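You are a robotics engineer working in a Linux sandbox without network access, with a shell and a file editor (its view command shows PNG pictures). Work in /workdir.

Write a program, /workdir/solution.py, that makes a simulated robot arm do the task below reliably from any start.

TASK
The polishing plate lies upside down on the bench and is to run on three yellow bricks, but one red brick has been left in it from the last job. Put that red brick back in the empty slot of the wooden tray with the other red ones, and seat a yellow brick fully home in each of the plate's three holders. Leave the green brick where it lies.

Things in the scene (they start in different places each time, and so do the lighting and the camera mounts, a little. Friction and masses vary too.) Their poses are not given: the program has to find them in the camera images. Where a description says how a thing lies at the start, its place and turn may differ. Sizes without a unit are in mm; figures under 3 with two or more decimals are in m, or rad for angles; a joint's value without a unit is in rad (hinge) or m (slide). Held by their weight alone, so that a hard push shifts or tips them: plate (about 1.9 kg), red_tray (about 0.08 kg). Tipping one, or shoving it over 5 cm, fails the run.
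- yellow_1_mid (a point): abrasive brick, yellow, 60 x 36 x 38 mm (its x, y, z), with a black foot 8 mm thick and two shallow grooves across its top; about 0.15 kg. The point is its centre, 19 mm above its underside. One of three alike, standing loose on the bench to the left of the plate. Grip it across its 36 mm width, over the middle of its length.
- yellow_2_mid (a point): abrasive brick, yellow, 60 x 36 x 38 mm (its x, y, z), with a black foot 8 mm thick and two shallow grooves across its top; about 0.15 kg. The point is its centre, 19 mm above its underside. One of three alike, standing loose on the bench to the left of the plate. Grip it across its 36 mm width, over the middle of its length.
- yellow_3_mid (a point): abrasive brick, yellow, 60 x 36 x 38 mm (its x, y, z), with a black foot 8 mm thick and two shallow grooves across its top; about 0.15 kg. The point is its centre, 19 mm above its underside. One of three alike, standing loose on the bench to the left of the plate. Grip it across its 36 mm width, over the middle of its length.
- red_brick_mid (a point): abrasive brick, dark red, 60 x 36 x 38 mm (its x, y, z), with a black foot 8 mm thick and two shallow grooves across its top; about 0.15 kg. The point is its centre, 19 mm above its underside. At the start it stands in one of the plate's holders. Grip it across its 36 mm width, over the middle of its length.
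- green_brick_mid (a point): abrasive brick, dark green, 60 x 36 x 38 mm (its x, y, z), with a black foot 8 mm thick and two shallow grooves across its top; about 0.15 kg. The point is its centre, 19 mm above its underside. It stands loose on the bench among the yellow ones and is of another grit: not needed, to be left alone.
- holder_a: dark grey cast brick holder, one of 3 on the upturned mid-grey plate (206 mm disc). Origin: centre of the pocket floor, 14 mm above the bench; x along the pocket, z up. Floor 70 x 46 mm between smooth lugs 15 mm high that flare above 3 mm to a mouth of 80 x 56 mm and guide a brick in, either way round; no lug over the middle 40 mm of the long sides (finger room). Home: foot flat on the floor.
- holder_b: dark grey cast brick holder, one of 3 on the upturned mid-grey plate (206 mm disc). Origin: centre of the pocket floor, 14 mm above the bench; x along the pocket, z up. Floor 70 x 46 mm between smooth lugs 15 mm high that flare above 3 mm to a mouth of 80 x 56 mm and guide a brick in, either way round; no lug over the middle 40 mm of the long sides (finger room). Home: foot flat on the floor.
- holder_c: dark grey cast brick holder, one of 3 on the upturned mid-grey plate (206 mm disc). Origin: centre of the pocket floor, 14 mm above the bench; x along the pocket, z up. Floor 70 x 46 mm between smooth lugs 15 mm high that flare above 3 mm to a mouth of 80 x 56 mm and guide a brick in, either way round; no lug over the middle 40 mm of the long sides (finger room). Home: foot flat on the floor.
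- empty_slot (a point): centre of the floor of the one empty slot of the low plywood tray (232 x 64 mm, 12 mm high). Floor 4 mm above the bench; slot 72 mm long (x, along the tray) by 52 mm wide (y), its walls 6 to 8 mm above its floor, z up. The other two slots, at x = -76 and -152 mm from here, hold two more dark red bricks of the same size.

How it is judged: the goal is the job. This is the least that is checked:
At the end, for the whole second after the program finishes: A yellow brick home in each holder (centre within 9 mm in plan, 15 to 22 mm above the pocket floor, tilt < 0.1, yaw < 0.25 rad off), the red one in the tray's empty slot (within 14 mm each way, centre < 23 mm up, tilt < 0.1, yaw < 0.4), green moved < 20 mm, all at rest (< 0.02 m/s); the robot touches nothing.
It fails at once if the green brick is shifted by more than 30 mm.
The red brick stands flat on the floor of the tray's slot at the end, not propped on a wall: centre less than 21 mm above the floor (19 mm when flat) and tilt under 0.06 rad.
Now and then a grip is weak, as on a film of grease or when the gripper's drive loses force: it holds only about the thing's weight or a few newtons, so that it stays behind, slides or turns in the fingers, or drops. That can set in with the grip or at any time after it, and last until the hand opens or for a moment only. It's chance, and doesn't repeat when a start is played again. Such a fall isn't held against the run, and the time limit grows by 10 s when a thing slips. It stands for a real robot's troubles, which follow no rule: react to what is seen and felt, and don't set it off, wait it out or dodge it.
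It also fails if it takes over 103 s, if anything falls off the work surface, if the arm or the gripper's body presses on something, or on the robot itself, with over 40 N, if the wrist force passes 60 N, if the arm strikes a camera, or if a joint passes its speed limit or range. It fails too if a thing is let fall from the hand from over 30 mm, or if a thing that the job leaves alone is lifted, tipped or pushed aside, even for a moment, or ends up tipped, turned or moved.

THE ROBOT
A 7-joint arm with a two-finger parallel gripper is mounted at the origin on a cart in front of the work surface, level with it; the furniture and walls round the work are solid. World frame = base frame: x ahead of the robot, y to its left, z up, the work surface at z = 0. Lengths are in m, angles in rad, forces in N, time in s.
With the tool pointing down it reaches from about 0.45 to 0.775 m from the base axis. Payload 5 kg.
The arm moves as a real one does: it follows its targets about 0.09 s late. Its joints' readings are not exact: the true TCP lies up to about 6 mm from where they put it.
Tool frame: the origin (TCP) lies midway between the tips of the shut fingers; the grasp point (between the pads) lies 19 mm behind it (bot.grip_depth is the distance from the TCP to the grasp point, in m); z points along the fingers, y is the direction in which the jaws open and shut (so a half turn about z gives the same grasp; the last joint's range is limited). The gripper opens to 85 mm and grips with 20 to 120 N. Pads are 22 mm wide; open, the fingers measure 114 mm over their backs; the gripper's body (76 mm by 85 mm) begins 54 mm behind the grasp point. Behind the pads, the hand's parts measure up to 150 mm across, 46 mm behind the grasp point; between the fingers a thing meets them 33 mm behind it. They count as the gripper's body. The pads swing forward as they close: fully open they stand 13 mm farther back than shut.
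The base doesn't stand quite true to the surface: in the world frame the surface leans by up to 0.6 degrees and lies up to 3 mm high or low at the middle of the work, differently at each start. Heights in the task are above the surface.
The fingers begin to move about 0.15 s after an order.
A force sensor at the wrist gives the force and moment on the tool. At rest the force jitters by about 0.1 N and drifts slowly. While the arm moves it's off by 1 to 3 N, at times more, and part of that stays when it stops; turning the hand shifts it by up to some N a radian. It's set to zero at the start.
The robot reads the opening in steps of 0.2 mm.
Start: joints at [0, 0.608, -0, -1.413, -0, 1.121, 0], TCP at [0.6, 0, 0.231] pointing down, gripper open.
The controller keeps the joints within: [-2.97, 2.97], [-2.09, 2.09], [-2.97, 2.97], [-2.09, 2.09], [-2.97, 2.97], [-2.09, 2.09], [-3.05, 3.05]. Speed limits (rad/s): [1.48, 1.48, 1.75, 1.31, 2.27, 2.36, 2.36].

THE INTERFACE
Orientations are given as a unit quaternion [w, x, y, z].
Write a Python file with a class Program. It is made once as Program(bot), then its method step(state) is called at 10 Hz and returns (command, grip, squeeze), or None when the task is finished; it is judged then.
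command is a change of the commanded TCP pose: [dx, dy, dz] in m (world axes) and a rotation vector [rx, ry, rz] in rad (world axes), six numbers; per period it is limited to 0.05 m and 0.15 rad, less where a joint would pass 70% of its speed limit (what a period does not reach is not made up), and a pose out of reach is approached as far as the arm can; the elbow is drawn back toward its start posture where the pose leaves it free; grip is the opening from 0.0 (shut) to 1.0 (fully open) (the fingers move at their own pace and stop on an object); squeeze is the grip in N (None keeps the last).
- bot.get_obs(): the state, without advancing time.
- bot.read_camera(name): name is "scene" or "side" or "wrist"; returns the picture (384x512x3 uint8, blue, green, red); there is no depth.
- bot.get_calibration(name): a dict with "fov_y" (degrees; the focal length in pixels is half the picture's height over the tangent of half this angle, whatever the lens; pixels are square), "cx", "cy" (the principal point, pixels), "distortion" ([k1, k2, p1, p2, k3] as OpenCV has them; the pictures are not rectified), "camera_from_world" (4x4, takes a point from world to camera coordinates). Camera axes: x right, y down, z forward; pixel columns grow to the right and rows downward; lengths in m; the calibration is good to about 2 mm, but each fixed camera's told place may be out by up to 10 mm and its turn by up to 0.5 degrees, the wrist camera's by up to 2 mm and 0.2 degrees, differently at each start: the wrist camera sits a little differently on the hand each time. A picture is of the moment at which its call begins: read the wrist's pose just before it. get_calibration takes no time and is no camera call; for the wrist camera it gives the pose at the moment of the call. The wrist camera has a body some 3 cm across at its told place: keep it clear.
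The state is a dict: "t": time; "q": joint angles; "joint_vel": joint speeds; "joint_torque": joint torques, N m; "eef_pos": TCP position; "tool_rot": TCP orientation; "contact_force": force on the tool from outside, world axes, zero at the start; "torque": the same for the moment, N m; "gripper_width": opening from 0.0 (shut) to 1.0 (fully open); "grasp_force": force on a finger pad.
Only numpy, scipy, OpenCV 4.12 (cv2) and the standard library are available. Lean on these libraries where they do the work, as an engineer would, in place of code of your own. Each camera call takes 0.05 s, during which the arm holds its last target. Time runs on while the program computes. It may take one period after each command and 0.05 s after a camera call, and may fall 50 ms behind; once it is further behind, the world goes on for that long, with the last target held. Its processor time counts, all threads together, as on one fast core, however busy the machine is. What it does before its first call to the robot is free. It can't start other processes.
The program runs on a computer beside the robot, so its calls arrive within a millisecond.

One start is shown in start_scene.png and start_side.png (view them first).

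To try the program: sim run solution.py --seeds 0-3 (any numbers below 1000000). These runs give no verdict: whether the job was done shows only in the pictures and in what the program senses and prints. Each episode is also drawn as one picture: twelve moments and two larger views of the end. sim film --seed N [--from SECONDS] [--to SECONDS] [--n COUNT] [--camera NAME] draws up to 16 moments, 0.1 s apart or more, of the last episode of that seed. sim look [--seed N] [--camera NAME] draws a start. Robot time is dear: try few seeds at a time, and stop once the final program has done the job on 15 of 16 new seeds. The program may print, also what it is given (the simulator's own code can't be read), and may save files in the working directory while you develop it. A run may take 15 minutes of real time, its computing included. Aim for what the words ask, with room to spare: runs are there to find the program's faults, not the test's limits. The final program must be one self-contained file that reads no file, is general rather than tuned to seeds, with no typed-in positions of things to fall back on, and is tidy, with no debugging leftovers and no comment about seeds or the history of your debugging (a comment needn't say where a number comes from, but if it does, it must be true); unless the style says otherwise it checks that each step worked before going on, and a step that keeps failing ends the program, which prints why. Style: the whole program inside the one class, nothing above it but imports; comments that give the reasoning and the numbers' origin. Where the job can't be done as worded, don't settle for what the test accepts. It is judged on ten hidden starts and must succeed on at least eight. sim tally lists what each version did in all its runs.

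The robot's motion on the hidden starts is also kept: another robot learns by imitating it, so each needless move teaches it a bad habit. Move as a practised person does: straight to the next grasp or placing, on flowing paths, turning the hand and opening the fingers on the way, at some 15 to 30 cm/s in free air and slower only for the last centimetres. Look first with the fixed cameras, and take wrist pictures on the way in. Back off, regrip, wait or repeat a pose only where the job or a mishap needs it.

View /workdir/start_scene.png

View /workdir/start_side.png

```bash
cd /workdir; ls -la; sim --help; sim run --help; sim look --help; sim film --help; nproc; python3 -c "import cv2,scipy;print(cv2.__version__,scipy.__version__)"
```

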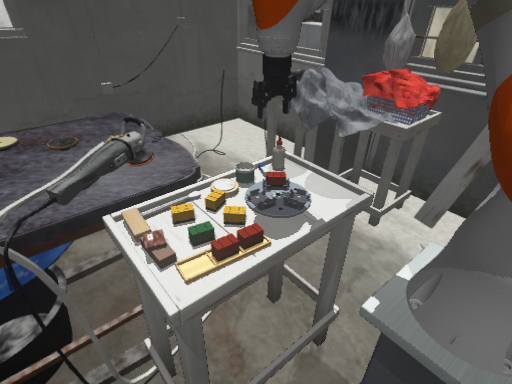

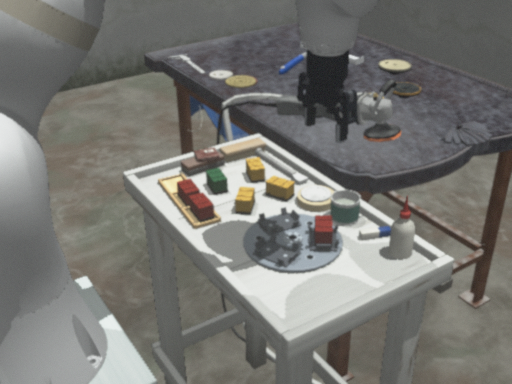

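```text
total 596
drwxr-xr-x  3 agent agent   4096 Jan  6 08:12 .
drwxr-xr-x 23 root  root    4096 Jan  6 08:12 ..
drwxr-xr-x  2 agent agent   4096 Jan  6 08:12 pics
-rw-r--r--  1 agent agent 295407 Jan  1  1970 start_scene.png
-rw-r--r--  1 agent agent 297233 Jan  1  1970 start_side.png
usage: sim [-h] {run,look,film,tally} ...

positional arguments:
  {run,look,film,tally}

options:
  -h, --help            show this help message and exit
usage: sim run [-h] [--seeds SEEDS] [--film] program

positional arguments:
  program

options:
  -h, --help     show this help message and exit
  --seeds SEEDS
  --film
usage: sim look [-h] [--seed SEED] [--camera CAMERA]

options:
  -h, --help       show this help message and exit
  --seed SEED
  --camera CAMERA
usage: sim film [-h] [--seed SEED] [--from START] [--to STOP] [--n N]
                [--camera CAMERA]

options:
  -h, --help       show this help message and exit
  --seed SEED
  --from START
  --to STOP
  --n N
  --camera CAMERA
4
4.12.0 1.16.1
```

```bash
cd /workdir; ls pics; for s in 1 2; do sim look --seed $s; done; sim look --seed 1 --camera wrist; ls pics
```

```text
picture: /workdir/pics/look_1.png
picture: /workdir/pics/look_2.png
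picture: /workdir/pics/look_3.png
look_1.png
look_2.png
look_3.png
```

View /workdir/pics/look_1.png

View /workdir/pics/look_2.png

View /workdir/pics/look_3.png

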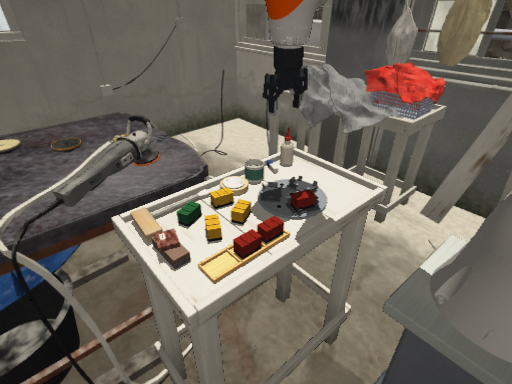

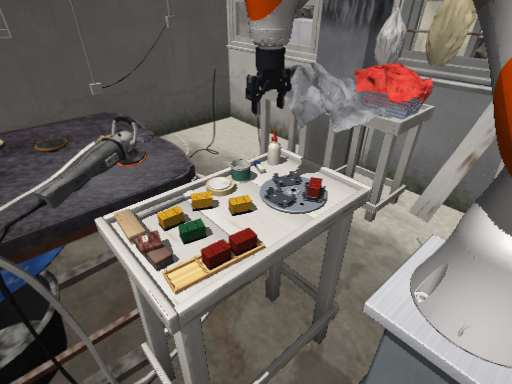

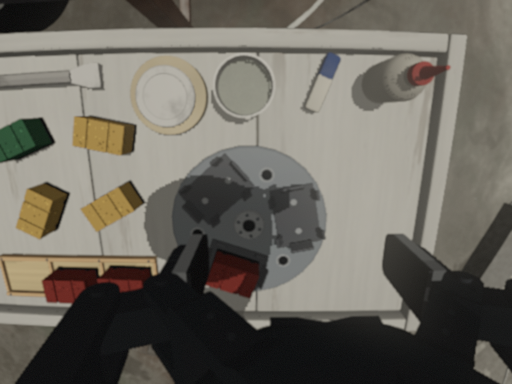

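```bash
cd /workdir; mkdir -p data; cat > grab.py <<'E'
import numpy as np, pickle, os, glob
class Program:
    def __init__(s, bot):
        s.bot=bot; s.d=[]
    def step(s, st):
        for n in ("scene","side","wrist"):
            c=s.bot.get_calibration(n); o=s.bot.get_obs()
            s.d.append((n,c,o,s.bot.read_camera(n)))
        k=len(glob.glob('/workdir/data/start_*.pkl'))
        pickle.dump(s.d,open('/workdir/data/start_%d.pkl'%k,'wb'))
        if k==0:
            np.set_printoptions(precision=4,suppress=True)
            print(st, s.bot.grip_depth, [a for a in dir(s.bot) if a[0]!='_'])
            for n,c,o,_ in s.d: print(n,c)
        return None
E
time sim run grab.py --seeds 0-7; ls data
```

```text
seed 0: ran (1.45 s)
  peaks (forces smoothed over 0.04 s; joint_speed as a share of its limit): {'wrist_N': 0.02, 'joint_speed': 0.0}
seed 1: ran (1.45 s)
  peaks (forces smoothed over 0.04 s; joint_speed as a share of its limit): {'wrist_N': 0.02, 'joint_speed': 0.0}
  printed:
    {'t': 0.0, 'q': array([ 0.    ,  0.6078,  0.    , -1.4132,  0.    ,  1.1206, -0.    ]), 'joint_vel': array([-0.0028, -0.0001,  0.0035,  0.0029,  0.0019,  0.0026,  0.0015]), 'joint_torque': array([  0.0279, -58.2124,  -0.4787,  23.9757,  -0.6386,  -0.0167,
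             0.0063]), 'eef_pos': array([0.6   , 0.    , 0.2313]), 'tool_rot': array([-0.,  1.,  0., -0.]), 'contact_force': array([0., 0., 0.]), 'torque': array([ 0.0066, -0.0152,  0.0045]), 'grasp_force': 0.0, 'gripper_width': 1.0009953161592504} 0.0187 ['PlanningError', 'get_calibration', 'get_obs', 'grip_depth', 'read_camera']
    scene {'fov_y': 64.11274578689552, 'cx': 253.99155169002287, 'cy': 194.508844915886, 'distortion': array([0.0271, 0.    , 0.    , 0.    , 0.    ]), 'camera_from_world': array([[-0.6495, -0.7603, -0.0007,  0.4794],
           [-0.4193,  0.3589, -0.8339,  0.2158],
           [ 0.6343, -0.5414, -0.5519,  0.5984],
           [ 0.    ,  0.    ,  0.    ,  1.    ]])}
    side {'fov_y': 34.434140659856276, 'cx': 263.04414587827483, 'cy': 193.90637602736925, 'distortion': array([-0.0645,  0.    ,  0.    ,  0.    ,  0.    ]), 'camera_from_world': array([[ 0.827 , -0.562 , -0.0164, -0.3734],
           [-0.3121, -0.4346, -0.8448,  0.246 ],
           [ 0.4677,  0.7038, -0.5348,  1.0039],
           [ 0.    ,  0.    ,  0.    ,  1.    ]])}
    wrist {'fov_y': 66.44648449847584, 'cx': 257.0512110960403, 'cy': 188.6885460656672, 'distortion': array([-0.0562,  0.    ,  0.    ,  0.    ,  0.    ]), 'camera_from_world': array([[-0.001 , -1.    , -0.0002,  0.021 ],
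           [-0.9661,  0.0009,  0.2581,  0.5455],
           [-0.2581,  0.0004, -0.9661,  0.5321],
           [ 0.    ,  0.    ,  0.    ,  1.    ]])}
seed 2: ran (1.45 s)
  peaks (forces smoothed over 0.04 s; joint_speed as a share of its limit): {'wrist_N': 0.03, 'joint_speed': 0.0}
seed 3: ran (1.45 s)
  peaks (forces smoothed over 0.04 s; joint_speed as a share of its limit): {'wrist_N': 0.03, 'joint_speed': 0.0}
seed 4: ran (1.45 s)
  peaks (forces smoothed over 0.04 s; joint_speed as a share of its limit): {'wrist_N': 0.03, 'joint_speed': 0.0}
seed 5: ran (1.45 s)
  peaks (forces smoothed over 0.04 s; joint_speed as a share of its limit): {'wrist_N': 0.02, 'joint_speed': 0.0}
seed 6: ran (1.45 s)
  peaks (forces smoothed over 0.04 s; joint_speed as a share of its limit): {'wrist_N': 0.02, 'joint_speed': 0.0}
seed 7: ran (1.45 s)
  peaks (forces smoothed over 0.04 s; joint_speed as a share of its limit): {'wrist_N': 0.02, 'joint_speed': 0.0}
8 run
start_0.pkl
start_1.pkl
start_2.pkl
start_3.pkl
start_4.pkl
start_5.pkl
start_6.pkl
start_7.pkl

real	0m16.397s
user	0m0.028s
sys	0m0.008s
```

```bash
cd /workdir; cat > v.py <<'E'
import pickle,numpy as np,cv2,glob
np.set_printoptions(precision=4,suppress=True)
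D=[pickle.load(open(f'data/start_{i}.pkl','rb')) for i in range(8)]
for d in D:
    for n,c,o,im in d:
        T=np.linalg.inv(c['camera_from_world']); print(n,T[:3,3],round(c['fov_y'],1),c['distortion'][0].round(3),end=' | ')
    print()
w=[d[2][3] for d in D]
cv2.imwrite('w.png',np.vstack([np.hstack(w[i:i+3]) for i in (0,3)]+[np.hstack(w[6:8]+[w[0]*0])]))
def ortho(c,im,z,x0=.38,x1=.82,y0=-.33,y1=.42,res=.001):
    X,Y=np.meshgrid(np.arange(x1,x0,-res),np.arange(y1,y0,-res),indexing='ij')
    P=np.stack([X,Y,X*0+z],-1); T=c['camera_from_world']; p=P@T[:3,:3].T+T[:3,3]
    u=p[...,:2]/p[...,2:]; u=u*(1+c['distortion'][0]*(u**2).sum(-1,keepdims=True)); f=192/np.tan(np.radians(c['fov_y']/2))
    return cv2.remap(im,(u[...,0]*f+c['cx']).astype('f4'),(u[...,1]*f+c['cy']).astype('f4'),cv2.INTER_CUBIC)
cv2.imwrite('o.png',np.vstack([np.hstack([ortho(c,im,.0) for n,c,o,im in d]) for d in D[:3]]))
E
python3 v.py
```

View /workdir/w.png

View /workdir/o.png

```text
scene [0.0223 0.611  0.5106] 64.1 0.027 | side [-0.0839 -0.8094  0.7385] 34.4 -0.065 | wrist [0.6644 0.0202 0.3733] 66.4 -0.056 | 
scene [-0.0067  0.5905  0.5141] 64.1 0.027 | side [-0.0851 -0.8175  0.7205] 34.4 -0.065 | wrist [0.6644 0.0202 0.3733] 66.4 -0.056 | 
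scene [-0.      0.6052  0.5108] 64.1 0.027 | side [-0.1153 -0.8152  0.7146] 34.4 -0.065 | wrist [0.6644 0.0202 0.3733] 66.4 -0.056 | 
scene [0.0002 0.5883 0.5132] 64.1 0.027 | side [-0.1076 -0.8184  0.7068] 34.4 -0.065 | wrist [0.6644 0.0202 0.3733] 66.4 -0.056 | 
scene [0.0091 0.617  0.5109] 64.1 0.027 | side [-0.0811 -0.8266  0.712 ] 34.4 -0.065 | wrist [0.6644 0.0202 0.3733] 66.4 -0.056 | 
scene [0.0143 0.6172 0.5372] 64.1 0.027 | side [-0.0968 -0.8087  0.742 ] 34.4 -0.065 | wrist [0.6644 0.0202 0.3733] 66.4 -0.056 | 
scene [0.0227 0.6215 0.5396] 64.1 0.027 | side [-0.1012 -0.817   0.742 ] 34.4 -0.065 | wrist [0.6644 0.0202 0.3733] 66.4 -0.056 | 
scene [-0.0172  0.597   0.5049] 64.1 0.027 | side [-0.1102 -0.8369  0.6965] 34.4 -0.065 | wrist [0.6644 0.0202 0.3733] 66.4 -0.056 |
```

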